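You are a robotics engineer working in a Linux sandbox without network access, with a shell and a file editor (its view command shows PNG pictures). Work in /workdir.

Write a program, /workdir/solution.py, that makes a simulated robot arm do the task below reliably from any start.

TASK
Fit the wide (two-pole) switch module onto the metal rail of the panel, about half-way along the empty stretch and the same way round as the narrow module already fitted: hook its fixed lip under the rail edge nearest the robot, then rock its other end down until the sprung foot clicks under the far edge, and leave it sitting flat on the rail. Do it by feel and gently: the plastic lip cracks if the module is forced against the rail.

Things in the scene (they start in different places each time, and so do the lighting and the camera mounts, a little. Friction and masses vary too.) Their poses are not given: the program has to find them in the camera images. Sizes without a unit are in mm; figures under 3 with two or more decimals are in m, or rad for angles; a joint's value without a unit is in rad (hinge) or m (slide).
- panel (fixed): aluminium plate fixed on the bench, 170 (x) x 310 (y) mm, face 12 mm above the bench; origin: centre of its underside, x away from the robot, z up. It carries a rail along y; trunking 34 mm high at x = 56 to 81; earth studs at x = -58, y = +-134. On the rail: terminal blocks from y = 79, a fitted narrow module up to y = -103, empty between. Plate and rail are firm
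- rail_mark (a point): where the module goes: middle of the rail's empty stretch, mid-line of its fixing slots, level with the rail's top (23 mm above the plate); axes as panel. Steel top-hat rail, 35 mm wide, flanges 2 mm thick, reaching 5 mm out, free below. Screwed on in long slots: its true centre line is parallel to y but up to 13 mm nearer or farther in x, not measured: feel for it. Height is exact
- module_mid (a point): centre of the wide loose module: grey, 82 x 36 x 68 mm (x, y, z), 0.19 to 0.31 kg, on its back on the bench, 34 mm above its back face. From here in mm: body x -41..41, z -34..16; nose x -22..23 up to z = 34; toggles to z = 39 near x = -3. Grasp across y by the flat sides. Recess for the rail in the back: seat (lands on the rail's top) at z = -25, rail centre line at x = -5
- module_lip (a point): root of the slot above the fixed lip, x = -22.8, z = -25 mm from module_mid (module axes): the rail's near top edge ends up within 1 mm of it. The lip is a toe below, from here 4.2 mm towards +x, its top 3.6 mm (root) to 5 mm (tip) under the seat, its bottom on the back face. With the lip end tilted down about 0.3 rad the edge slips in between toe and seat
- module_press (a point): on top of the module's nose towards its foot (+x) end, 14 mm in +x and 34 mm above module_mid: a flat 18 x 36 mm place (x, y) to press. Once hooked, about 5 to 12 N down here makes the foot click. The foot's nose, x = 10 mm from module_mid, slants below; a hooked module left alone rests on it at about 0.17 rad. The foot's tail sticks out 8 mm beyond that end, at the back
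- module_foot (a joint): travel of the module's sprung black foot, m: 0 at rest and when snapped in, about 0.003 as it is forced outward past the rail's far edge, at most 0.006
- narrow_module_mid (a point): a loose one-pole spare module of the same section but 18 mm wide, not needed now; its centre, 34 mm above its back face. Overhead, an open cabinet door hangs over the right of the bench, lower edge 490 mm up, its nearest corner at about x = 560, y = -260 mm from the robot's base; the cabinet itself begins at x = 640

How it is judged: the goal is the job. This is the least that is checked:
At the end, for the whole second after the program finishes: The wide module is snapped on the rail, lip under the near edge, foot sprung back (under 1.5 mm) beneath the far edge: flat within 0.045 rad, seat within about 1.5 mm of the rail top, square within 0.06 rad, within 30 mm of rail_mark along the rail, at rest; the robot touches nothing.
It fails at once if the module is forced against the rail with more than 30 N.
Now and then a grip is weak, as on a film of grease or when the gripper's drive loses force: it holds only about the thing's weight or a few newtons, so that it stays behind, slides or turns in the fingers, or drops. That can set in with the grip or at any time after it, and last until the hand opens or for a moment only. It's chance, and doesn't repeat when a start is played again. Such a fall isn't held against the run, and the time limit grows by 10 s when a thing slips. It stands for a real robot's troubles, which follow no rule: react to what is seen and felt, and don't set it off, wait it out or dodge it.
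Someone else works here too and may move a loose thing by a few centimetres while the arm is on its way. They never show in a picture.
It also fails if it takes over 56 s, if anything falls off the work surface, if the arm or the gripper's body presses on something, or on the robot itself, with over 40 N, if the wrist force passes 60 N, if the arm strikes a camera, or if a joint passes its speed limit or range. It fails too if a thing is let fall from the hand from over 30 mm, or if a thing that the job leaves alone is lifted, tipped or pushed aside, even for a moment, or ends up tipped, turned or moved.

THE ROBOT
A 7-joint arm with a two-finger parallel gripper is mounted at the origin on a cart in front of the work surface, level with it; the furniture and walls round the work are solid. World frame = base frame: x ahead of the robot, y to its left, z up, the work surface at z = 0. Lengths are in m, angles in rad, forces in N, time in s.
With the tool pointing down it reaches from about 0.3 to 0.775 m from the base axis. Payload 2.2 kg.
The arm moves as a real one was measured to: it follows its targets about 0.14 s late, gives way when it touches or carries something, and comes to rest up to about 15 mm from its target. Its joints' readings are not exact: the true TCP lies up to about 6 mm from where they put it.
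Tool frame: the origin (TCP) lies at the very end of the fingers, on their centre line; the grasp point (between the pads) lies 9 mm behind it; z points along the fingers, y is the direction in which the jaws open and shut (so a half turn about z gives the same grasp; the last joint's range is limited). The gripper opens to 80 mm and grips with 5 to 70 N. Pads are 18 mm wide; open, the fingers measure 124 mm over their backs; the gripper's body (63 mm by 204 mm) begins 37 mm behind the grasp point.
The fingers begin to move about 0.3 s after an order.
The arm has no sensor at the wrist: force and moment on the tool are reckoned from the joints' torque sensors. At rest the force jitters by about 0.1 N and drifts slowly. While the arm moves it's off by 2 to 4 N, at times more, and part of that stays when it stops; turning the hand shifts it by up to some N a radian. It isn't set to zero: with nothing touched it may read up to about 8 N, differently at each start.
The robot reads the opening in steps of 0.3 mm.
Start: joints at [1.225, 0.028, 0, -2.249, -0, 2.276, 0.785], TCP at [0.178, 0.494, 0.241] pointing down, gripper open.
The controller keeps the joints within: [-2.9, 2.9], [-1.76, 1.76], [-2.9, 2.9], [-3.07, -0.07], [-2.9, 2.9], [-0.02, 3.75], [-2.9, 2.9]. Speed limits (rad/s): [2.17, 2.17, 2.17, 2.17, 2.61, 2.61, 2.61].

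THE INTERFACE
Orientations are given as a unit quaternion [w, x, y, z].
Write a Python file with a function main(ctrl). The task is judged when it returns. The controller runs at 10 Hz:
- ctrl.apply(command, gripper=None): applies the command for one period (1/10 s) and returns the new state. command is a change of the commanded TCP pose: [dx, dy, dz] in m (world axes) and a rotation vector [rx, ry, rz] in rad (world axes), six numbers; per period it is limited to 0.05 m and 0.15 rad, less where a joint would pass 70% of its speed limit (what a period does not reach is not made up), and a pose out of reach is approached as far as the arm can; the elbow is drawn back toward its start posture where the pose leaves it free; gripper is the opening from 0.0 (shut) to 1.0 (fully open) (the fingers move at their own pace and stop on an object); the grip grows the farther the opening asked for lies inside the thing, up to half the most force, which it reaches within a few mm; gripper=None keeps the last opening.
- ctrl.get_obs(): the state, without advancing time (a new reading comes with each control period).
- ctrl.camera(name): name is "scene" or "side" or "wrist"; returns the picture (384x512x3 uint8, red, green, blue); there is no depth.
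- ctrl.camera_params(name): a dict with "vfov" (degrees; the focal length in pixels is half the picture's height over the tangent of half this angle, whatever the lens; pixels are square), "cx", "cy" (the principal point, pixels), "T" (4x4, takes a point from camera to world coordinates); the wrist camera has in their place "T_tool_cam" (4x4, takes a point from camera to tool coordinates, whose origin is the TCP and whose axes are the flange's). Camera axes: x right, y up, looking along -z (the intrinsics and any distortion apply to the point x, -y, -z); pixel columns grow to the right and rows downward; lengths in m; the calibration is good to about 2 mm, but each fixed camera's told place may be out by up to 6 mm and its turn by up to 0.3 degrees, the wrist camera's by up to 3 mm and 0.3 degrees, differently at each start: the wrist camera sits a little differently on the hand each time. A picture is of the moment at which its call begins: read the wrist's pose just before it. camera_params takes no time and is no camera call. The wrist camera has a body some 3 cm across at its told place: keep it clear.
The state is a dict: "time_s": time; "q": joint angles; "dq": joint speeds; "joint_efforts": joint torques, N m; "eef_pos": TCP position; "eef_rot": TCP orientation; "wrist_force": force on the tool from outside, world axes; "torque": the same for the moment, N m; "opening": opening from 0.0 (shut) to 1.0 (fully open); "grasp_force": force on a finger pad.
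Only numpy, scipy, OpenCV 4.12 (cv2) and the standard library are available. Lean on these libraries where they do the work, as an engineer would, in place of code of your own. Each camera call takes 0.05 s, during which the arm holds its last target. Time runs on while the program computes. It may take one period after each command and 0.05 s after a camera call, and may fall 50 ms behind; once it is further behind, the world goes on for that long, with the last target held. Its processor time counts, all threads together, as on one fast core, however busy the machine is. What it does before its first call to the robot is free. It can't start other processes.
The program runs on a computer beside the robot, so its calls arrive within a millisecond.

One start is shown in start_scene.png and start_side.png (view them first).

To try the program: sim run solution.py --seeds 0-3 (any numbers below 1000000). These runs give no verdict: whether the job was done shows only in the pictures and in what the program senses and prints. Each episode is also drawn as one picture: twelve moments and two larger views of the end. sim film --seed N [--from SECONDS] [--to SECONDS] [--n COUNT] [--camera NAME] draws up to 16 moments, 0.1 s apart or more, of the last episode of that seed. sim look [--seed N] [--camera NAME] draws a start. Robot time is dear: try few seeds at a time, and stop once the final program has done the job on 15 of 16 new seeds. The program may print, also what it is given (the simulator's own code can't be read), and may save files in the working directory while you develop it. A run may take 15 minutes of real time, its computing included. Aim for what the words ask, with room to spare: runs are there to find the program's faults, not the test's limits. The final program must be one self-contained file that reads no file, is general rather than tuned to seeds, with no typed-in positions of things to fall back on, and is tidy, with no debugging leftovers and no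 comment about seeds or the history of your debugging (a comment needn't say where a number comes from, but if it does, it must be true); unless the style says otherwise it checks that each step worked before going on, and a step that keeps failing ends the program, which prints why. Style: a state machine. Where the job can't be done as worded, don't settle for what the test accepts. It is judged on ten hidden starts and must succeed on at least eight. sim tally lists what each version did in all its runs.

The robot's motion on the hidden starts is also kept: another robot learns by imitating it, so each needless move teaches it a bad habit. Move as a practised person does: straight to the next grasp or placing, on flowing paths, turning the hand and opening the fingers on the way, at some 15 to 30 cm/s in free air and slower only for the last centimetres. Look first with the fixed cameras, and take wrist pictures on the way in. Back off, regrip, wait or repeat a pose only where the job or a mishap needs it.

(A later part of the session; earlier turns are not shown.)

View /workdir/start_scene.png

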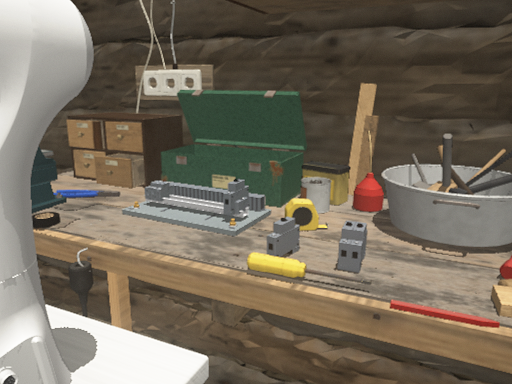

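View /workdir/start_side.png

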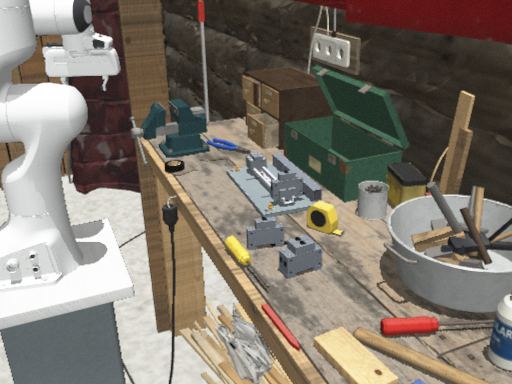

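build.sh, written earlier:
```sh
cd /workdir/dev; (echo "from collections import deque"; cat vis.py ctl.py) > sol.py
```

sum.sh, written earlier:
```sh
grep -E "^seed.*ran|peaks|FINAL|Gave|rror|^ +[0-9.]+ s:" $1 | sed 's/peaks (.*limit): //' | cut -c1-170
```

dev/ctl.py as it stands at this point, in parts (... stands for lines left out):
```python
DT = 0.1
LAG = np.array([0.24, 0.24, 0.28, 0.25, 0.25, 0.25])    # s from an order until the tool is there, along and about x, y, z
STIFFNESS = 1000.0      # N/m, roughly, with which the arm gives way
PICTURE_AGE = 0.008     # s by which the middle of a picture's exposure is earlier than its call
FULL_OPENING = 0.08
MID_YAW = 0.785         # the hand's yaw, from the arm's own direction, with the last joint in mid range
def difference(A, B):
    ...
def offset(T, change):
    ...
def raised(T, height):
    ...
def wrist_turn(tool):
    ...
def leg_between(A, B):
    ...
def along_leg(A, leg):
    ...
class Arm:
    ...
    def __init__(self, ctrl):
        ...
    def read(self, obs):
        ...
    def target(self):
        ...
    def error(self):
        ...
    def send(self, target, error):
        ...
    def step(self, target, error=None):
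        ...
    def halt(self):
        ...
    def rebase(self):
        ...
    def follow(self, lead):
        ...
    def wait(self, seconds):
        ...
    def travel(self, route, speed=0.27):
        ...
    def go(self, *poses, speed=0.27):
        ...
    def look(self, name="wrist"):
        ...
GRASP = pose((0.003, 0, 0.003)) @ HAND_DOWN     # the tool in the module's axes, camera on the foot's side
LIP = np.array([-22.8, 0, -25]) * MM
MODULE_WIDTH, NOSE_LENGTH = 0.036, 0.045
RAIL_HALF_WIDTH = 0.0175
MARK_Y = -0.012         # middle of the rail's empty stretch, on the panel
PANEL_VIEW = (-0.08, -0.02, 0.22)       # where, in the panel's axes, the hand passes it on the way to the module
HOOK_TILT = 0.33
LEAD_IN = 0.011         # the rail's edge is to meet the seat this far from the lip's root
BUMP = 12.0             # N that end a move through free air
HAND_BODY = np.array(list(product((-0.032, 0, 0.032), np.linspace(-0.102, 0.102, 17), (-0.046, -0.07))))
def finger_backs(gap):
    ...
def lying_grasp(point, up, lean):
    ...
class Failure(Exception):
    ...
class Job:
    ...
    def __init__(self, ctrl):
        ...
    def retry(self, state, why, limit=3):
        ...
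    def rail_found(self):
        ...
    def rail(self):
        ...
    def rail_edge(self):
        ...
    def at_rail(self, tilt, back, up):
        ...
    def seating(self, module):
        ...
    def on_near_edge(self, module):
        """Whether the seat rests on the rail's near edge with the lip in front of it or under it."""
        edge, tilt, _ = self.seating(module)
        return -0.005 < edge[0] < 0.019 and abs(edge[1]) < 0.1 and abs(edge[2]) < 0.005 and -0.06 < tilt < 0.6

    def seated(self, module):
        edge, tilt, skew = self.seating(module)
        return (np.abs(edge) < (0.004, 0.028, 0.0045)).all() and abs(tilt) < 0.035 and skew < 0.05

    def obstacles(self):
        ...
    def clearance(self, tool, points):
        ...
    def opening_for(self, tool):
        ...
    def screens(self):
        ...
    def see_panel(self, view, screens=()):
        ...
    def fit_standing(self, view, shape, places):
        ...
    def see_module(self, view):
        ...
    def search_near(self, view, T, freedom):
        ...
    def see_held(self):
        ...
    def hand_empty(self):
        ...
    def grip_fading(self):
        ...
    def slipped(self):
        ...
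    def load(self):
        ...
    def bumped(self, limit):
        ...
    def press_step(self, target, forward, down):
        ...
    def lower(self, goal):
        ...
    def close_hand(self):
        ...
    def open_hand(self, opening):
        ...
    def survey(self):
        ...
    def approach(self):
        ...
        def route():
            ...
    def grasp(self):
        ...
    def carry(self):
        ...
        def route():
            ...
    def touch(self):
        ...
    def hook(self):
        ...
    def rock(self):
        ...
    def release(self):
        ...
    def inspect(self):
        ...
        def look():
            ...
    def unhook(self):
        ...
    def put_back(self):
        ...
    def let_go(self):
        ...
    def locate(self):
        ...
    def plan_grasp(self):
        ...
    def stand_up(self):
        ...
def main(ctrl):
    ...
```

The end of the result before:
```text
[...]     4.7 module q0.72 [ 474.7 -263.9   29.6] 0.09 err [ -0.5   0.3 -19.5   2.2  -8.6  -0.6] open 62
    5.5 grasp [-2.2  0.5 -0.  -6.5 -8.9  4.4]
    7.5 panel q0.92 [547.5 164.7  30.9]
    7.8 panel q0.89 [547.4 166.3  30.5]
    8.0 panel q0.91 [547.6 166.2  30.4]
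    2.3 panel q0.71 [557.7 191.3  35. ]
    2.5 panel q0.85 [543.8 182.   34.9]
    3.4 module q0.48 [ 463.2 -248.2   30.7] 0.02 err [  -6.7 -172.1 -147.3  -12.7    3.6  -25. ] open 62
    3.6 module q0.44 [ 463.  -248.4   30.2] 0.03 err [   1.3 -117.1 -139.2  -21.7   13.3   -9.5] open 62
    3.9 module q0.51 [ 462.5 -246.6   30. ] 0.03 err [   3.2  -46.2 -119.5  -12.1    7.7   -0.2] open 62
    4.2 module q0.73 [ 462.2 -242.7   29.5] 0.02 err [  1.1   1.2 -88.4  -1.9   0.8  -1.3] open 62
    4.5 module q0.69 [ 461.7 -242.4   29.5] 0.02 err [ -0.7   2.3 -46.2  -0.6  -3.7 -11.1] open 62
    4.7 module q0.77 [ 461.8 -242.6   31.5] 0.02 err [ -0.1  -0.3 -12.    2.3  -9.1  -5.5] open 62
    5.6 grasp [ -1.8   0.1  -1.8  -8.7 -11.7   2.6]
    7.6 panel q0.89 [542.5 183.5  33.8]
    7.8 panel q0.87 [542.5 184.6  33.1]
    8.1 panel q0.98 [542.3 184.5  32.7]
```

```bash
cd /workdir/dev; sed -i 's/(0.004, 0.028, 0.0045)/(0.004, 0.028, 0.006)/; s/abs(edge\[2\]) < 0.005 and/abs(edge[2]) < 0.006 and/' ctl.py; sh build.sh; echo '{"tag":2,"fault":{"0":["carry",0.1,0.445,20],"1":["carry",1.2,0.445,20],"4":["hook",0.1,0.445,20],"5":["rock",0.3,0.445,20],"7":["rock",1.0,0.445,20]}}' > cfg.json; cd ..; sim run dev/run.py --seeds 0,1,4,5,7 > dev/o4.txt; sh dev/sum.sh dev/o4.txt; awk '/FAULT/,/LOG/' dev/o4.txt | grep -vE "panel q" | awk '/press|held/{n++; if(n>7)next} /[A-Z]{4}/{n=0} {print}' | cut -c1-130
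```

```text
seed 0: ran (18.81 s, 0.41 s of it while the program computed)
  {'wrist_N': 9.47, 'joint_speed': 0.38}
    9.6 s: the module has slipped in the fingers
    17.5 s: the module is on the rail
    17.5 FINAL [-0.3  1.1  1.5] tilt -0.001 skew 0.005
seed 1: ran (18.06 s, 0.36 s of it while the program computed)
  {'wrist_N': 7.87, 'joint_speed': 0.32}
    8.9 s: the module has slipped in the fingers
    16.7 s: the module is on the rail
    16.7 FINAL [-0.   0.6  1.9] tilt 0.004 skew 0.002
seed 4: ran (18.97 s, 0.37 s of it while the program computed)
  {'wrist_N': 8.3, 'joint_speed': 0.43}
    9.7 s: the module has slipped in the fingers
    12.2 s: the module has slipped in the fingers
    17.6 s: the module is on the rail
    17.6 FINAL [ 0.9 -0.6  2.6] tilt 0.005 skew 0.003
seed 5: ran (15.37 s, 0.33 s of it while the program computed)
  {'wrist_N': 9.44, 'joint_speed': 0.38}
    12.1 s: the module has slipped in the fingers
    14.0 s: the module is on the rail
    14.0 FINAL [0.9 0.2 3.2] tilt 0.006 skew 0.003
seed 7: ran (18.06 s, 0.36 s of it while the program computed)
  {'wrist_N': 9.24, 'joint_speed': 0.42}
    8.6 s: the module has slipped in the fingers
    14.8 s: the module has slipped in the fingers
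    16.7 s: the module is on the rail
    16.7 FINAL [0.2 1.6 0.3] tilt 0.000 skew 0.006
    5.8 FAULT
    5.9 held True [ 0.   0.  -0.  -0.2  0.8 -2.2] grip 34.9 foot 0.0
    6.1 held True [ 0.   0.  -0.  -0.1 -0.7 -1.6] grip 34.9 foot 0.0
    6.4 held True [ 0.1  0.  -0.1  1.2 -0.1 -1.5] grip 34.9 foot 0.0
    6.5 held True [ 0.1  0.1 -0.1 -1.5  0.9 -3.2] grip 9.2 foot 0.0
    6.7 held True [ 0.1  0.1 -0.1  0.1  0.9 -2.3] grip 9.2 foot 0.0
    6.8 held True [ 0.1  0.1 -0.  -0.8  1.3 -3.4] grip 9.1 foot 0.0
    7.0 held True [ 0.1  0.1  0.   1.7  3.4 -0. ] grip 9.1 foot 0.0
    8.8 TOUCH
    9.6 held True [ -0.1   0.1  -0.3   3.  -40.9  -7.5] grip 7.7 foot 0.0
    9.6 s: the module has slipped in the fingers
    9.6 LET_GO
    9.7   press [11.7 -0.1  0.9] tilt 0.303 skew 0.004 F [-0.5 -1.5  1.6]
    9.8   press [11.9 -1.   0.9] tilt 0.303 skew 0.005 F [ 0.1 -1.3  1.8]
    9.9   press [12.2 -1.6  0.9] tilt 0.302 skew 0.008 F [-0.2 -1.6  2.6]
    10.0   press [11.6 -2.   0.7] tilt 0.302 skew 0.009 F [-0.4 -1.6  2.8]
    10.9 GRASP
    11.5 held True [ 2.5  0.  -4.7 12.1 -4.5  0.2] grip 35.0 foot 0.0
    11.5 grasp [ -0.3   1.6  -2.4   1.6 -11.5   1.2]
    11.5 CARRY
    11.7 held True [ 0.   0.1 -0.   0.3 -1.1 -0.9] grip 35.0 foot 0.0
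    12.0 held True [-0.   0.  -0.   1.7 -0.1 -0.2] grip 35.0 foot 0.0
    12.2 held True [-0.   0.1  0.  -0.  -0.2 -1.7] grip 35.0 foot 0.0
    12.5 TOUCH
    13.3 held True [-0.   0.1  0.  -0.3 -3.9 -2.4] grip 35.0 foot 0.0
    13.3 HOOK
    13.4   press [11.  -0.2  0.7] tilt 0.325 skew 0.002 F [-2.4 -0.4  3. ]
    13.5   press [10.7 -0.1  0.7] tilt 0.325 skew 0.002 F [-2.4 -0.2  2.6]
    13.6   press [ 9.9 -0.2  0.7] tilt 0.326 skew 0.003 F [-2.3 -0.6  2.6]
    13.6 held True [-0.   0.1  0.   0.  -3.9 -2. ] grip 35.0 foot 0.0
    13.8   press [ 7.6 -0.9  0.7] tilt 0.328 skew 0.005 F [-1.8 -0.7  2. ]
    13.9   press [ 5.7 -1.6  0.7] tilt 0.330 skew 0.006 F [-2.6 -0.5  3.4]
    14.0   press [ 3.4 -2.3  0.7] tilt 0.333 skew 0.007 F [-4.3  0.1  3.5]
    14.1 ROCK
    14.2   press [ 1.3 -2.4  0.8] tilt 0.327 skew 0.003 F [-5.9  0.5  6.3]
    14.3   press [ 1.1 -2.3  1. ] tilt 0.313 skew 0.004 F [-8.  -0.1  9.1]
    14.4   press [ 1.1 -2.4  0.8] tilt 0.292 skew 0.005 F [-5.   0.1  5.8]
    14.4 held True [-0.   0.1  0.  -0.6 -6.  -2.2] grip 35.0 foot 0.0
    14.6   press [ 1.  -2.3  0.8] tilt 0.262 skew 0.003 F [-5.5  0.2  5.1]
    14.7   press [ 1.  -2.2  0.7] tilt 0.240 skew 0.002 F [-2.8  1.2  2.1]
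    14.8   press [ 1.  -0.5  0.5] tilt 0.214 skew 0.002 F [-1.6  0.8 -0.2]
    15.8 RELEASE
    16.0   press [0.2 1.8 0.5] tilt 0.001 skew 0.004 F [-3.2 -0.8  4.1]
    16.1   press [0.3 1.7 0.4] tilt -0.001 skew 0.004 F [-2.1 -1.   3. ]
    16.2   press [0.3 1.5 0.4] tilt -0.001 skew 0.004 F [-1.4 -0.6  2.4]
    16.3   press [1.3 0.5 1.7] tilt -0.004 skew 0.005 F [-0.9  0.5 -0.5]
    16.4 INSPECT
    17.5 s: the module is on the rail
    17.5 FINAL [-0.3  1.1  1.5] tilt -0.001 skew 0.005
    LOG 8059717502
    6.4 FAULT
    6.6 held True [ 0.1  0.  -0.   0.1  2.  -1. ] grip 34.9 foot 0.0
    6.9 held True [ 0.   0.1  0.1 -0.5  3.6 -0.6] grip 34.9 foot 0.0
    7.1 held True [ 0.   0.1 -0.   0.   1.3  1.1] grip 10.0 foot 0.0
    7.3 held True [ 0.   0.1 -0.1 -0.3 -0.8  0.1] grip 8.6 foot 0.0
    7.4 held True [ 0.   0.1 -0.1 -0.4 -0.4 -0.2] grip 8.6 foot 0.0
    7.6 held True [ 0.   0.1 -0.1 -1.6 -0.5 -1.4] grip 8.6 foot 0.0
    7.7 held True [ 0.   0.1 -0.1  0.1  0.  -0.2] grip 8.6 foot 0.0
    8.2 TOUCH
    8.9 held True [ -0.1   0.1  -0.2   2.8 -22.2  -2.5] grip 7.3 foot 0.0
    8.9 s: the module has slipped in the fingers
    8.9 LET_GO
    9.0   press [11.6  0.6  0.7] tilt 0.312 skew 0.010 F [-1.1 -0.2  1.4]
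    9.1   press [11.6  0.6  0.7] tilt 0.312 skew 0.010 F [-0.9 -0.4  0.9]
    9.2   press [11.7  0.2  0.7] tilt 0.312 skew 0.008 F [-0.7 -0.2  1.2]
    9.3   press [11.2 -0.3  0.5] tilt 0.312 skew 0.005 F [-0.5  0.7  2.2]
    10.2 GRASP
    10.8 held True [ 2.5 -0.  -4.2 10.5 -6.5 -0.2] grip 35.0 foot 0.0
    10.8 grasp [  0.8  -1.6  -3.3   0.3 -18.4  -2.5]
    10.8 CARRY
    11.0 held True [ 0.  -0.   0.  -0.1 -0.1  0.6] grip 35.0 foot 0.0
    11.3 held True [ 0.   0.   0.  -0.2 -0.   0.1] grip 35.0 foot 0.0
    11.5 held True [ 0.   0.  -0.  -0.4 -0.5  0.3] grip 35.0 foot 0.0
    11.8 TOUCH
    12.4 held True [ 0.   0.  -0.1 -1.2 -3.3 -0.4] grip 35.0 foot 0.0
    12.4 HOOK
    12.5   press [11.  -0.5  0.3] tilt 0.325 skew 0.002 F [-1.1  0.4  1.5]
    12.6   press [10.2 -0.3  0.2] tilt 0.326 skew 0.002 F [-0.9  0.8  1.3]
    12.7   press [ 8.9 -0.   0.4] tilt 0.328 skew 0.001 F [-2.3  0.9  3.3]
    12.7 held True [ 0.   0.  -0.  -1.3 -2.3 -0.4] grip 35.0 foot 0.0
    12.9   press [6.1 0.  0.4] tilt 0.332 skew 0.000 F [-1.9  1.1  1.6]
    13.0   press [ 3.9 -0.   0.4] tilt 0.335 skew 0.001 F [-1.2  0.8  1.5]
    13.1   press [ 1.6 -0.1  0.5] tilt 0.338 skew 0.002 F [-3.8  0.5  2.4]
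    13.3 ROCK
    13.4   press [ 1.6 -0.2  0.6] tilt 0.319 skew 0.001 F [-6.1 -0.6  7.6]
    13.5   press [ 1.6 -0.1  0.6] tilt 0.307 skew 0.003 F [-5.3  0.3  8.2]
    13.6   press [ 1.4 -0.2  0.5] tilt 0.287 skew 0.004 F [-4.4  0.3  5.3]
    13.6 held True [-0.   0.1 -0.  -1.6 -9.4 -1.2] grip 35.0 foot 0.0
    13.8   press [ 1.4 -0.1  0.2] tilt 0.254 skew 0.004 F [-1.7  1.7  0.6]
    13.9   press [ 1.5  0.2 -0. ] tilt 0.233 skew 0.004 F [-0.7  1.8 -0.9]
    14.0   press [1.2 0.8 0.4] tilt 0.207 skew 0.004 F [-3.9  2.   3.4]
    15.1 RELEASE
    15.2   press [0.6 0.8 0.4] tilt -0.003 skew 0.004 F [-2.3 -0.6  6.1]
    15.3   press [0.6 0.8 0.4] tilt -0.003 skew 0.003 F [-1.8 -0.6  5.4]
    15.4   press [0.6 0.8 0.4] tilt -0.003 skew 0.003 F [-1.7 -0.7  5.1]
    15.5   press [ 0.1  0.3 -0.1] tilt -0.002 skew 0.003 F [ 0.6 -0.2  3.1]
    15.6 INSPECT
    16.7 s: the module is on the rail
    16.7 FINAL [-0.   0.6  1.9] tilt 0.004 skew 0.002
    LOG 6240605002
    8.8 FAULT
    8.9   press [ 9.4 -0.   0.2] tilt 0.332 skew 0.007 F [ 0.1 -2.3  0.3]
    9.0   press [ 8.4 -0.3  0.6] tilt 0.333 skew 0.002 F [-2.1 -3.   3.7]
    9.0 held True [ 0.1  0.1 -0.2  1.2 -6.8 -0.7] grip 34.9 foot 0.0
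    9.1   press [ 6.3 -1.1  0.5] tilt 0.336 skew 0.004 F [-1.2 -2.2  2.1]
    9.2   press [ 4.6 -1.8  0.5] tilt 0.338 skew 0.008 F [-0.9 -1.5  2.8]
    9.3   press [ 2.6 -2.3  0.5] tilt 0.338 skew 0.010 F [-2.1 -2.   2.8]
    9.3 held True [ 0.1  0.1 -0.2  1.4 -5.8 -0.5] grip 34.9 foot 0.0
    9.7 s: the module has slipped in the fingers
    9.7 LET_GO
    11.3 GRASP
    11.9 held True [ 1.3  0.  -1.3 11.8 12.5  3.7] grip 35.0 foot 0.0
    11.9 grasp [-0.7  0.6  0.3 -1.9  3.3 -0.5]
    11.9 HOOK
    12.0   press [ 1.4 -0.8  0.9] tilt 0.169 skew 0.006 F [ 0.9  0.6 -0.7]
    12.1   press [ 1.1 -0.7  0.8] tilt 0.169 skew 0.006 F [ 1.1  0.9 -1.2]
    12.2   press [ 0.4 -0.7  0.5] tilt 0.168 skew 0.006 F [ 0.9  1.6 -1. ]
    12.2 held True [-1.  -0.   0.5  3.5  1.8 -0.4] grip 5.7 foot 0.2
    12.2 s: the module has slipped in the fingers
    12.2 LET_GO
    12.4   press [ 0.1 -0.8  1.2] tilt 0.171 skew 0.003 F [1.1 1.5 0.2]
    12.5   press [ 0.  -0.8  1.2] tilt 0.171 skew 0.003 F [0.9 1.6 0.2]
    12.6   press [ 0.  -0.8  1.2] tilt 0.171 skew 0.003 F [0.8 1.5 0.1]
    13.2 GRASP
    13.8 held True [-1.6 -0.1 -0.6 -1.   4.1  3.7] grip 35.0 foot 0.2
    13.8 grasp [-2.3  0.5 -0.2 -2.9  7.4  3.3]
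    13.8 HOOK
    14.0   press [ 1.4 -1.6  1.6] tilt 0.177 skew 0.005 F [-2.  -0.3  3.4]
    14.1   press [ 1.4 -1.6  1.6] tilt 0.177 skew 0.005 F [-2.2  0.2  3.3]
    14.2   press [ 1.3 -1.6  1.6] tilt 0.177 skew 0.005 F [-2.4  0.8  3.1]
    14.2 held True [ 0.  -0.  -0.1 -1.6 -3.4 -0.4] grip 35.0 foot 0.2
    14.3   press [ 1.4 -1.6  1.4] tilt 0.174 skew 0.007 F [-2.7  1.3  2.6]
    14.4   press [ 1.4 -1.6  1.4] tilt 0.174 skew 0.007 F [-3.   1.6  2.4]
    14.5   press [ 1.4 -1.5  1.4] tilt 0.174 skew 0.007 F [-3.2  1.9  2.1]
    14.9 ROCK
    15.0   press [ 1.3 -1.6  1.5] tilt 0.173 skew 0.003 F [-5.   0.5  4.4]
    15.1   press [ 1.3 -1.6  1.5] tilt 0.169 skew 0.007 F [-3.9  0.4  4.6]
    15.2   press [ 1.4 -1.4  1.5] tilt 0.156 skew 0.015 F [-4.3  1.1  4.8]
    15.2 held True [ 0.2 -0.1  0.   0.5  4.4  0.6] grip 35.0 foot 0.2
    15.4   press [ 1.  -1.4  1.8] tilt 0.135 skew 0.020 F [-4.4  0.5  6.1]
    15.5   press [ 1.1 -1.3  1.9] tilt 0.113 skew 0.018 F [-3.9  1.5  5.8]
    15.6   press [ 0.9 -1.2  2. ] tilt 0.086 skew 0.015 F [-3.2  0.9  6.6]
    16.0 RELEASE
    16.1   press [ 1.5 -0.9  1.5] tilt 0.003 skew 0.008 F [-2.6  1.   5.1]
    16.2   press [ 1.6 -0.8  1.5] tilt 0.002 skew 0.008 F [-2.5  0.8  4.4]
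    16.3   press [ 1.6 -0.6  1.5] tilt 0.002 skew 0.007 F [-2.4  0.1  4.3]
    16.4   press [1.5 0.9 2.4] tilt -0.000 skew 0.008 F [-1.2 -1.3  1.1]
    16.5 INSPECT
    17.6 s: the module is on the rail
    17.6 FINAL [ 0.9 -0.6  2.6] tilt 0.005 skew 0.003
    LOG 6521792602
    11.2 FAULT
    11.3   press [ 1.4 -0.9  0.6] tilt 0.233 skew 0.002 F [-2.2  1.2  2. ]
    11.4   press [ 1.3 -0.9  0.8] tilt 0.206 skew 0.002 F [-4.2  1.9  4.2]
    11.4 held True [  0.    0.1  -0.2  -0.5 -14.1  -2.7] grip 34.9 foot -0.2
    11.6   press [ 1.1 -0.9  1. ] tilt 0.174 skew 0.003 F [-5.2  1.3  6.1]
    11.7   press [ 1.3 -0.9  0.9] tilt 0.156 skew 0.002 F [-3.5  1.5  5.2]
    11.8   press [ 1.2 -0.8  0.9] tilt 0.134 skew 0.002 F [-5.2  0.9  5.4]
    11.8 held True [ 0.   0.1 -0.1 -0.8 -8.8 -3.4] grip 34.9 foot 0.8
    12.1 s: the module has slipped in the fingers
    12.1 LET_GO
    12.9 INSPECT
    14.0 s: the module is on the rail
    14.0 FINAL [0.9 0.2 3.2] tilt 0.006 skew 0.003
    LOG 5320919902
    14.1 FAULT
    14.2   press [-0.1  1.3 -0.4] tilt 0.125 skew 0.004 F [-4.6 -1.1  5.4]
    14.3   press [ 0.   1.3 -0.3] tilt 0.107 skew 0.004 F [-3.3 -0.6  6.2]
    14.4   press [-0.1  1.3 -0.3] tilt 0.084 skew 0.004 F [-2.4 -0.8  5.9]
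    14.4 held True [-0.  -0.   0.   0.6 -6.4  1.2] grip 35.0 foot 2.0
    14.6   press [ 0.5  1.5 -1.1] tilt 0.033 skew 0.003 F [-3.3 -1.1  6.3]
    14.7   press [ 0.6  1.5 -1. ] tilt 0.018 skew 0.003 F [-3.3 -1.1  6.2]
    14.7 held True [-0.  -0.   0.2 -0.8 -1.7  0.1] grip 35.0 foot 0.0
    14.8 s: the module has slipped in the fingers
    14.8 LET_GO
    15.6 INSPECT
    16.7 s: the module is on the rail
    16.7 FINAL [0.2 1.6 0.3] tilt 0.000 skew 0.006
    LOG 5734956902
```

```bash
cd /workdir/dev; awk '/^seed 7: ran/,/FAULT/' o4.txt | awk '/CARRY/,/ROCK/' | grep -v "panel q" | head -40 | cut -c1-120; echo '{"tag":3,"fault":{"0":["carry",0.6,0.48,0.25],"1":["carry",0.9,0.48,0.25],"7":["carry",0.4,0.48,0.25],"4":["carry",1.4,0.48,0.25]}}' > cfg.json; cd ..; sim run dev/run.py --seeds 0,1,4,7 > dev/o5.txt; sh dev/sum.sh dev/o5.txt; awk '/FAULT/,/LOG/' dev/o5.txt | grep -vE "panel q|press|held" | cut -c1-140; grep drawn dev/o5.txt
```

```text
    5.2 CARRY
    5.4 held True [-0.   0.   0.1 -0.8  4.6 -1.6] grip 34.9 foot 0.0
    5.7 held True [-0.   0.   0.1 -1.1  4.  -1.5] grip 34.9 foot 0.0
    5.9 held True [ 0.1  0.1  0.  -3.   3.4 -4.2] grip 34.9 foot 0.0
    6.2 held True [ 0.1  0.1  0.1 -2.5  5.8 -4.6] grip 34.9 foot 0.2
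    6.4 held True [ 0.1  0.1  0.1 -3.1  6.9 -6.1] grip 34.9 foot 0.0
    6.7 held True [ 0.1  0.1 -0.  -3.4  3.  -4.4] grip 34.9 foot 0.0
    6.9 held True [ 0.1  0.1 -0.  -2.4 -0.2 -4.2] grip 34.9 foot 0.0
    7.2 held True [ 0.1  0.1 -0.2 -2.8 -3.5 -2.8] grip 34.9 foot 0.0
    7.4 held True [ 0.   0.1 -0.1 -2.3 -2.3 -2.4] grip 34.9 foot 0.0
    7.7 held True [ 0.   0.1 -0.1 -0.9 -3.  -1.5] grip 34.9 foot 0.0
    7.9 TOUCH
    8.6 held True [ -0.6   0.1   0.5   9.5 -22.   -0.3] grip 28.1 foot 0.0
    8.6 s: the module has slipped in the fingers
    8.6 LET_GO
    8.8   press [10.4  0.4  0.9] tilt 0.318 skew 0.011 F [-0.9 -1.6  2.6]
    8.9   press [10.4  0.   0.8] tilt 0.317 skew 0.010 F [-0.  -0.6  0.8]
    9.0   press [10.5 -0.5  0.7] tilt 0.317 skew 0.011 F [0.1 0.  0.4]
    9.1   press [10.  -1.4  0.4] tilt 0.317 skew 0.014 F [-0.1  0.6  2.1]
    9.9 GRASP
    10.5 held True [ 1.4  0.  -3.1  8.7 -2.6 -2.7] grip 35.0 foot 0.0
    10.5 grasp [ -0.3  -0.4  -2.1  -3.8 -13.5  -5.3]
    10.5 CARRY
    10.8 held True [-0.   0.   0.1 -0.4 -0.  -0.5] grip 35.0 foot 0.0
    11.0 held True [-0.   0.   0.  -0.8 -0.1 -0.9] grip 35.0 foot 0.0
    11.3 held True [-0.   0.   0.1 -0.8  0.5 -0.5] grip 35.0 foot 0.0
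    11.5 TOUCH
    12.2 held True [-0.  -0.   0.   0.6 -0.9  0.9] grip 35.0 foot 0.0
    12.2 HOOK
    12.4   press [11.  -0.7 -1.2] tilt 0.326 skew 0.005 F [-1.4 -0.5  2.6]
    12.5   press [10.7 -0.7 -1.3] tilt 0.326 skew 0.005 F [-1.7 -0.5  2.5]
    12.6   press [ 9.8 -0.9 -1.2] tilt 0.327 skew 0.005 F [-2.  -0.2  2.5]
    12.6 held True [-0.  -0.   0.   0.4 -1.2  0.6] grip 35.0 foot 0.0
    12.7   press [ 7.6 -1.8 -1.2] tilt 0.330 skew 0.005 F [-1.7  1.   3.6]
    12.8   press [ 5.4 -2.2 -1.2] tilt 0.332 skew 0.006 F [-1.9  0.9  3.2]
    12.9   press [ 2.3 -2.1 -1.2] tilt 0.335 skew 0.007 F [-2.2  1.9  3.6]
    12.9 held True [-0.1 -0.   0.   0.1 -3.6 -0.2] grip 35.0 foot 0.0
    13.1   press [ 0.9 -1.7 -1.1] tilt 0.332 skew 0.006 F [-7.   1.2  7.1]
    13.1 ROCK
seed 0: ran (12.92 s, 2.52 s of it while the program computed)
  {'wrist_N': 4.92, 'joint_speed': 0.4}
    7.0 s: the module has left the hand
    Gave up: the module has come to lie where the hand cannot take it
  {'wrist_N': 60.25, 'joint_speed': 0.7}
    6.9 s: the module has left the hand
    23.9 s: the module had to be stood up
    33.4 s: the grip is not good
seed 4: ran (54.57 s, 11.02 s of it while the program computed)
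  {'wrist_N': 7.38, 'joint_speed': 0.73}
    5.3 s: the grip gives way as the module is lifted
    9.2 s: the module has left the hand
    12.0 s: the module cannot be found
    32.3 s: the module had to be stood up
    41.7 s: the grip gives way as the module is lifted
    53.2 s: the module is on the rail
    53.2 FINAL [ 2.9 -0.2  3.6] tilt 0.006 skew 0.007
seed 7: ran (46.37 s, 4.87 s of it while the program computed)
  {'wrist_N': 9.33, 'joint_speed': 0.72}
    5.3 s: the grip gives way as the module is lifted
    7.7 s: the grip gives way as the module is lifted
    25.7 s: the module had to be stood up
    45.0 s: the module is on the rail
    45.0 FINAL [ 0.5 -0.   2.4] tilt 0.002 skew 0.003
    6.2 FAULT
    7.0 s: the module has left the hand
    7.0 LET_GO
    8.1 LOCATE
    9.5 located [ 515.1 -232.1   14.4] [  0. 100.  -0.] -1.19
    9.5 PLAN_GRASP
    Gave up: the module has come to lie where the hand cannot take it
    LOG 8059717503
    6.1 FAULT
    6.9 s: the module has left the hand
    6.9 LET_GO
    8.0 LOCATE
    9.6 located [560.8  18.4  13.9] [  0. 100.   0.] -0.00
    9.6 PLAN_GRASP
    9.6 APPROACH
    11.8 module q0.83 [561.   18.2  13.6] -0.00 err [  126.2   -71.5  -181.7   548.6   548.7 -1499.9] open 71
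    12.0 module q0.83 [561.2  18.8  13.7] -0.00 err [  125.7   -68.5  -181.7   546.9   534.5 -1457.6] open 71
    12.3 module q0.87 [561.1  19.9  15.5] -0.00 err [  117.5   -57.6  -176.7   523.1   450.3 -1346.7] open 71
    12.5 module q0.81 [560.9  19.9  16.3] 0.00 err [   96.7   -42.4  -165.3   480.3   327.  -1170.2] open 71
    12.8 module q0.75 [561.4  19.1  16.1] 0.00 err [  75.9  -30.7 -149.9  402.8  217.1 -960.7] open 71
    13.0 module q0.65 [561.7  19.4  14.6] 0.00 err [  58.1  -14.4 -140.2  320.8  131.3 -744.7] open 71
    13.3 module q0.64 [561.7  18.9  14.5] 0.00 err [  41.1    1.  -131.4  234.3   69.8 -524.3] open 71
    13.5 module q0.69 [561.7  18.5  14.6] 0.00 err [  23.4   15.6 -119.5  141.4   27.4 -306.5] open 71
    13.8 module q0.68 [561.7  18.1  15.1] 0.00 err [   8.    30.6 -103.8   58.     2.8 -112.5] open 71
    14.0 module q0.70 [562.   17.4  15.6] -0.00 err [  1.5  27.6 -76.7   4.1 -13.5 -19.3] open 71
    14.3 module q0.68 [562.2  16.7  16.5] -0.00 err [  0.1   9.8 -37.1  -0.1 -11.6   1.5] open 71
    14.5 STAND_UP
    23.9 s: the module had to be stood up
    23.9 LOCATE
    26.7 located [454.9 226.8  30. ] [ -0.   0. 100.] -3.09
    26.7 PLAN_GRASP
    26.7 APPROACH
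    29.0 module q0.83 [455.  226.5  29.4] -3.09 err [   63.     -8.3  -156.4   502.5   -17.6 -2945.5] open 62
    29.3 module q0.81 [455.  226.4  29.6] -3.09 err [   65.3    -8.8  -155.9   496.1   -24.3 -2998.6] open 62
    29.5 module q0.83 [454.4 225.7  28.3] -3.10 err [  63.2   -5.9 -154.4 -476.3   23.5 3063.9] open 62
    29.8 module q0.75 [453.6 225.2  26.6] -3.10 err [  57.7   -3.7 -153.1 -419.9  -17.8 2849.7] open 62
    30.0 module q0.81 [452.9 224.7  25. ] -3.10 err [  52.    -2.  -157.9 -389.6  -44.7 2616.2] open 62
    30.3 module q0.80 [452.7 224.2  25.7] -3.10 err [  46.6   -2.7 -155.3 -361.4  -57.4 2380.4] open 62
    30.5 module q0.75 [453.4 223.7  26.4] -3.10 err [  42.3   -4.5 -142.8 -295.3  -60.4 2144.5] open 62
    30.8 module q0.70 [453.4 223.2  27.1] -3.09 err [  44.1   -5.9 -125.9 -247.9  -67.6 1918.1] open 62
    31.0 module q0.77 [454.5 223.4  28.9] -3.10 err [  49.3   -5.1 -108.2 -233.9  -63.6 1690.3] open 62
    31.3 module q0.67 [455.6 223.5  29.6] -3.10 err [  61.9   -4.   -87.2 -231.8  -61.8 1467.8] open 62
    31.5 module q0.73 [457.1 223.1  28.8] -3.09 err [  75.2   -7.9  -69.2 -237.8  -37.3 1245.8] open 62
    31.8 module q0.66 [457.9 223.6  29.9] 0.05 err [   82.5    -6.1   -46.9    23.4   286.8 -2109.3] open 62
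    32.0 module q0.75 [460.6 224.2  29.7] 0.06 err [   99.3    -3.4   -23.9    29.4   258.3 -2148.3] open 62
    32.3 module q0.66 [458.9 224.4  28.8] 0.06 err [  103.7    -1.3    -6.     98.1   150.8 -1937.1] open 62
    32.5 module q0.48 [458.9 224.4  28.8] 0.06 err [  103.3    -0.3    -3.8   197.8    65.7 -1682.5] open 62
    32.8 module q0.00 [458.9 224.4  28.8] 0.06 err [   99.3     2.     -3.8   247.6    11.8 -1407.8] open 62
    32.9 GRASP
    33.4 s: the grip is not good
    33.4 grasp [ 80.7   0.  -39.  254.8  83.  716.5]
    33.4 LET_GO
    LOG 6240605003
    8.4 FAULT
    9.2 s: the module has left the hand
    9.2 LET_GO
    10.3 LOCATE
    12.0 s: the module cannot be found
    12.0 located [572.9 175.9 122.3] [30.6 -0.  95.2] -0.14
    12.0 LOCATE
    19.8 located [412.3 311.    9.2] [ -0. 100.  -0.] 0.77
    19.8 PLAN_GRASP
    19.8 APPROACH
    22.0 module q0.74 [412.2 311.1   8.4] 0.77 err [ -27.8  -36.7 -185.1  280.   658.4 -769.9] open 71
    22.3 module q0.72 [412.3 311.3   8.7] 0.77 err [ -26.6  -30.7 -182.   289.   631.2 -740.3] open 71
    22.5 module q0.79 [412.7 311.3   8.8] 0.77 err [ -22.1  -22.6 -174.1  273.1  528.3 -619. ] open 71
    22.8 module q0.61 [412.2 311.7   9.4] 0.78 err [ -24.4   -8.8 -156.6  232.2  376.3 -463.7] open 71
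    23.0 module q0.71 [411.6 312.   10.2] 0.78 err [ -28.5    6.2 -133.9  167.8  221.6 -294.2] open 71
    23.3 module q0.75 [411.4 312.3  11.3] 0.77 err [ -28.3   17.3 -113.2   85.2   92.8 -139.9] open 71
    23.5 module q0.71 [411.4 312.5  12.2] 0.76 err [-21.8  21.8 -86.7  24.3   7.8 -41.4] open 71
    23.8 module q0.61 [410.9 312.3  13.1] 0.76 err [-12.8  11.2 -49.2   4.  -12.8  -5.3] open 71
    24.0 module q0.59 [411.  312.5  13.3] 0.77 err [ -2.7   2.3 -15.3   3.9 -10.    3.2] open 71
    24.2 STAND_UP
    32.3 s: the module had to be stood up
    32.3 LOCATE
    34.6 located [475.3 214.2  27.3] [ -0.   0. 100.] 2.74
    34.6 PLAN_GRASP
    34.6 APPROACH
    36.9 module q0.82 [475.3 214.1  26.9] 2.74 err [  63.2    0.3 -160.3 -366.2   47.  2716.5] open 62
    37.1 module q0.82 [475.3 214.   26.8] 2.74 err [  63.     0.4 -160.7 -360.3   57.5 2683.7] open 62
    37.4 module q0.85 [475.3 213.7  26.5] 2.73 err [  60.9    1.3 -161.8 -332.4   73.4 2530.2] open 62
    37.6 module q0.79 [475.4 213.   26.3] 2.73 err [  55.3    0.5 -157.4 -280.5   42.9 2312. ] open 62
    37.9 module q0.83 [475.4 212.8  27. ] 2.73 err [  49.    -1.3 -148.8 -235.1   13.7 2075. ] open 62
    38.1 module q0.86 [475.4 212.3  25.9] 2.73 err [  42.5   -2.3 -145.2 -201.4   -4.8 1834.4] open 62
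    38.4 module q0.86 [475.5 212.   25. ] 2.73 err [  36.6   -2.2 -142.6 -173.9   -8.  1595.1] open 62
    38.6 module q0.80 [475.7 211.7  24.7] 2.73 err [  32.1   -5.  -138.1 -139.7   -5.4 1367.1] open 62
    38.9 module q0.87 [475.7 211.9  25.2] 2.73 err [  25.9   -4.8 -132.1  -97.9   11.3 1125.8] open 62
    39.1 module q0.88 [476.  211.9  25.2] 2.73 err [  20.1   -3.9 -126.9  -61.9   23.8  883.6] open 62
    39.4 module q0.85 [475.9 212.2  25.6] 2.73 err [  14.2   -3.9 -122.3  -35.    33.8  642.3] open 62
    39.6 module q0.85 [475.8 212.8  26.3] 2.73 err [   7.7   -1.3 -117.2  -16.6   42.1  402.6] open 62
    39.9 module q0.85 [475.7 213.1  26.4] 2.73 err [   2.     2.7 -111.8   -4.3   43.6  185.3] open 62
    40.1 module q0.82 [475.6 213.   27.4] 2.74 err [ -1.4   2.2 -92.1  -3.4  51.7  42.9] open 62
    40.4 module q0.84 [475.7 213.1  28.5] 2.74 err [ -0.6  -0.4 -51.7  -4.9  54.1  -4. ] open 62
    40.6 module q0.80 [475.1 213.4  29.2] 2.74 err [ -2.7   2.4 -15.4  -5.1  47.7 -12. ] open 62
    40.8 GRASP
    41.5 grasp [ 5.1  0.2  1.5 16.1 44.4 -6.7]
    41.5 CARRY
    41.7 s: the grip gives way as the module is lifted
    41.7 PUT_BACK
    41.7 LET_GO
    42.9 GRASP
    43.5 grasp [ 6.1  0.3 -0.6 17.3 65.9 -4.6]
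    43.5 CARRY
    48.2 TOUCH
    48.9 HOOK
    50.2 ROCK
    51.5 RELEASE
    52.1 INSPECT
    53.2 s: the module is on the rail
    53.2 FINAL [ 2.9 -0.2  3.6] tilt 0.006 skew 0.007
    LOG 6521792603
    7.3 FAULT
    7.7 s: the grip gives way as the module is lifted
    7.7 PUT_BACK
    8.0 LET_GO
    9.0 LOCATE
    10.5 located [ 482.2 -165.5   15.1] [  0. 100.  -0.] -0.47
    10.5 PLAN_GRASP
    10.5 APPROACH
    12.8 module q0.84 [ 482.3 -165.4   14.9] -0.47 err [   71.8   -66.   -175.1   563.1   345.6 -1984.8] open 71
    13.1 module q0.83 [ 482.4 -165.3   14.7] -0.47 err [   71.2   -65.   -175.9   559.2   342.6 -1944.9] open 71
    13.3 module q0.87 [ 482.4 -164.1   15.8] -0.47 err [   65.5   -58.4  -172.5   537.7   279.7 -1809.9] open 71
    13.6 module q0.89 [ 482.8 -163.5   15.3] -0.46 err [   59.5   -47.4  -162.5   470.    181.5 -1610.5] open 71
    13.8 module q0.84 [ 482.6 -163.4   15.4] -0.46 err [   50.7   -35.8  -153.3   397.8   106.7 -1382.7] open 71
    14.1 module q0.75 [ 482.6 -163.4   15.4] -0.46 err [   42.6   -27.3  -146.5   331.3    48.8 -1157.5] open 71
    14.3 module q0.69 [ 482.8 -163.4   15.3] -0.46 err [  35.9  -17.7 -139.2  274.7   -2.4 -941. ] open 71
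    14.6 module q0.67 [ 482.5 -163.7   14.9] -0.47 err [  28.9   -7.7 -131.3  201.2  -22.4 -707.8] open 71
    14.8 module q0.71 [ 482.5 -164.    14.8] -0.46 err [  22.     1.5 -123.4  130.6  -26.8 -460.6] open 71
    15.1 module q0.73 [ 482.4 -163.9   14.4] -0.46 err [  15.5    9.9 -116.    64.9  -22.9 -238.1] open 71
    15.3 module q0.72 [ 482.4 -164.    14.8] -0.46 err [  11.4   15.4 -101.7   11.7  -15.7  -68.4] open 71
    15.6 module q0.72 [ 482.4 -164.6   16.1] -0.47 err [  7.7  13.3 -65.4   1.4  -8.4  -2.4] open 71
    15.8 module q0.68 [ 482.3 -164.8   16.4] -0.47 err [  2.4   2.1 -24.6  -0.6 -13.2  10.3] open 71
    16.1 STAND_UP
    25.7 s: the module had to be stood up
    25.7 LOCATE
    28.3 located [463.  242.6  32.3] [ -0.  -0. 100.] 2.90
    28.3 PLAN_GRASP
    28.3 APPROACH
    30.6 module q0.82 [463.  242.3  31.6] 2.90 err [  59.3   -8.9 -158.3 -543.5   97.2 2846.6] open 62
    30.9 module q0.80 [463.  242.2  31.8] 2.90 err [  58.9   -9.8 -158.  -520.4   96.2 2811.8] open 62
    31.1 module q0.76 [462.7 241.2  30.5] 2.89 err [  56.3  -13.5 -161.3 -472.1   36.8 2689.3] open 62
    31.4 module q0.79 [462.8 240.7  30.3] 2.89 err [  52.5  -10.2 -154.5 -388.   -56.6 2467.4] open 62
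    31.6 module q0.83 [462.8 240.   30.1] 2.89 err [  48.3   -9.5 -141.6 -314.6 -110.1 2226. ] open 62
    31.9 module q0.81 [462.7 239.6  29.7] 2.89 err [  43.4   -9.8 -140.3 -249.5 -133.5 1993.8] open 62
    32.1 module q0.82 [463.1 239.   29.3] 2.89 err [  39.6  -10.2 -142.  -203.5 -149.6 1763.2] open 62
    32.4 module q0.88 [463.1 239.1  29.9] 2.89 err [  34.9   -8.6 -136.6 -150.7 -148.5 1520.6] open 62
    32.6 module q0.83 [463.2 239.   30.1] 2.89 err [  28.1   -7.6 -130.1 -103.2 -143.7 1281.9] open 62
    32.9 module q0.89 [463.4 238.8  29.3] 2.89 err [  22.5   -6.9 -127.   -63.5 -128.9 1043.8] open 62
    33.1 module q0.88 [463.9 238.7  28.7] 2.89 err [  18.    -6.  -124.8  -28.4 -104.4  804.9] open 62
    33.4 module q0.88 [464.2 238.9  28.7] 2.89 err [  12.8   -4.2 -120.6   -0.3  -77.8  566.9] open 62
    33.6 module q0.85 [464.  239.5  29.7] 2.89 err [   7.4   -1.4 -114.6   24.4  -52.8  324.8] open 62
    33.9 module q0.85 [463.7 239.5  30.1] 2.89 err [   1.9    0.4 -108.3   43.7  -27.   121.1] open 62
    34.1 module q0.82 [463.6 239.4  31.1] 2.90 err [ -3.9  -1.  -82.1  34.9  -3.4  16.7] open 62
    34.4 module q0.83 [463.8 239.4  31.9] 2.90 err [ -1.1   0.1 -36.2  17.2  -9.9  -8.9] open 62
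    34.6 GRASP
    35.3 grasp [ 2.3 -0.4  2.  -6.4  1.2  1.5]
    35.3 CARRY
    40.1 TOUCH
    40.8 HOOK
    41.6 ROCK
    43.4 RELEASE
    43.9 INSPECT
    45.0 s: the module is on the rail
    45.0 FINAL [ 0.5 -0.   2.4] tilt 0.002 skew 0.003
    LOG 5734956903
seed 0 drawn, picture: /workdir/pics/film_63_0.png
seed 1 drawn, picture: /workdir/pics/film_63_1.png
seed 4 drawn, picture: /workdir/pics/film_63_4.png
seed 7 drawn, picture: /workdir/pics/film_63_7.png
```

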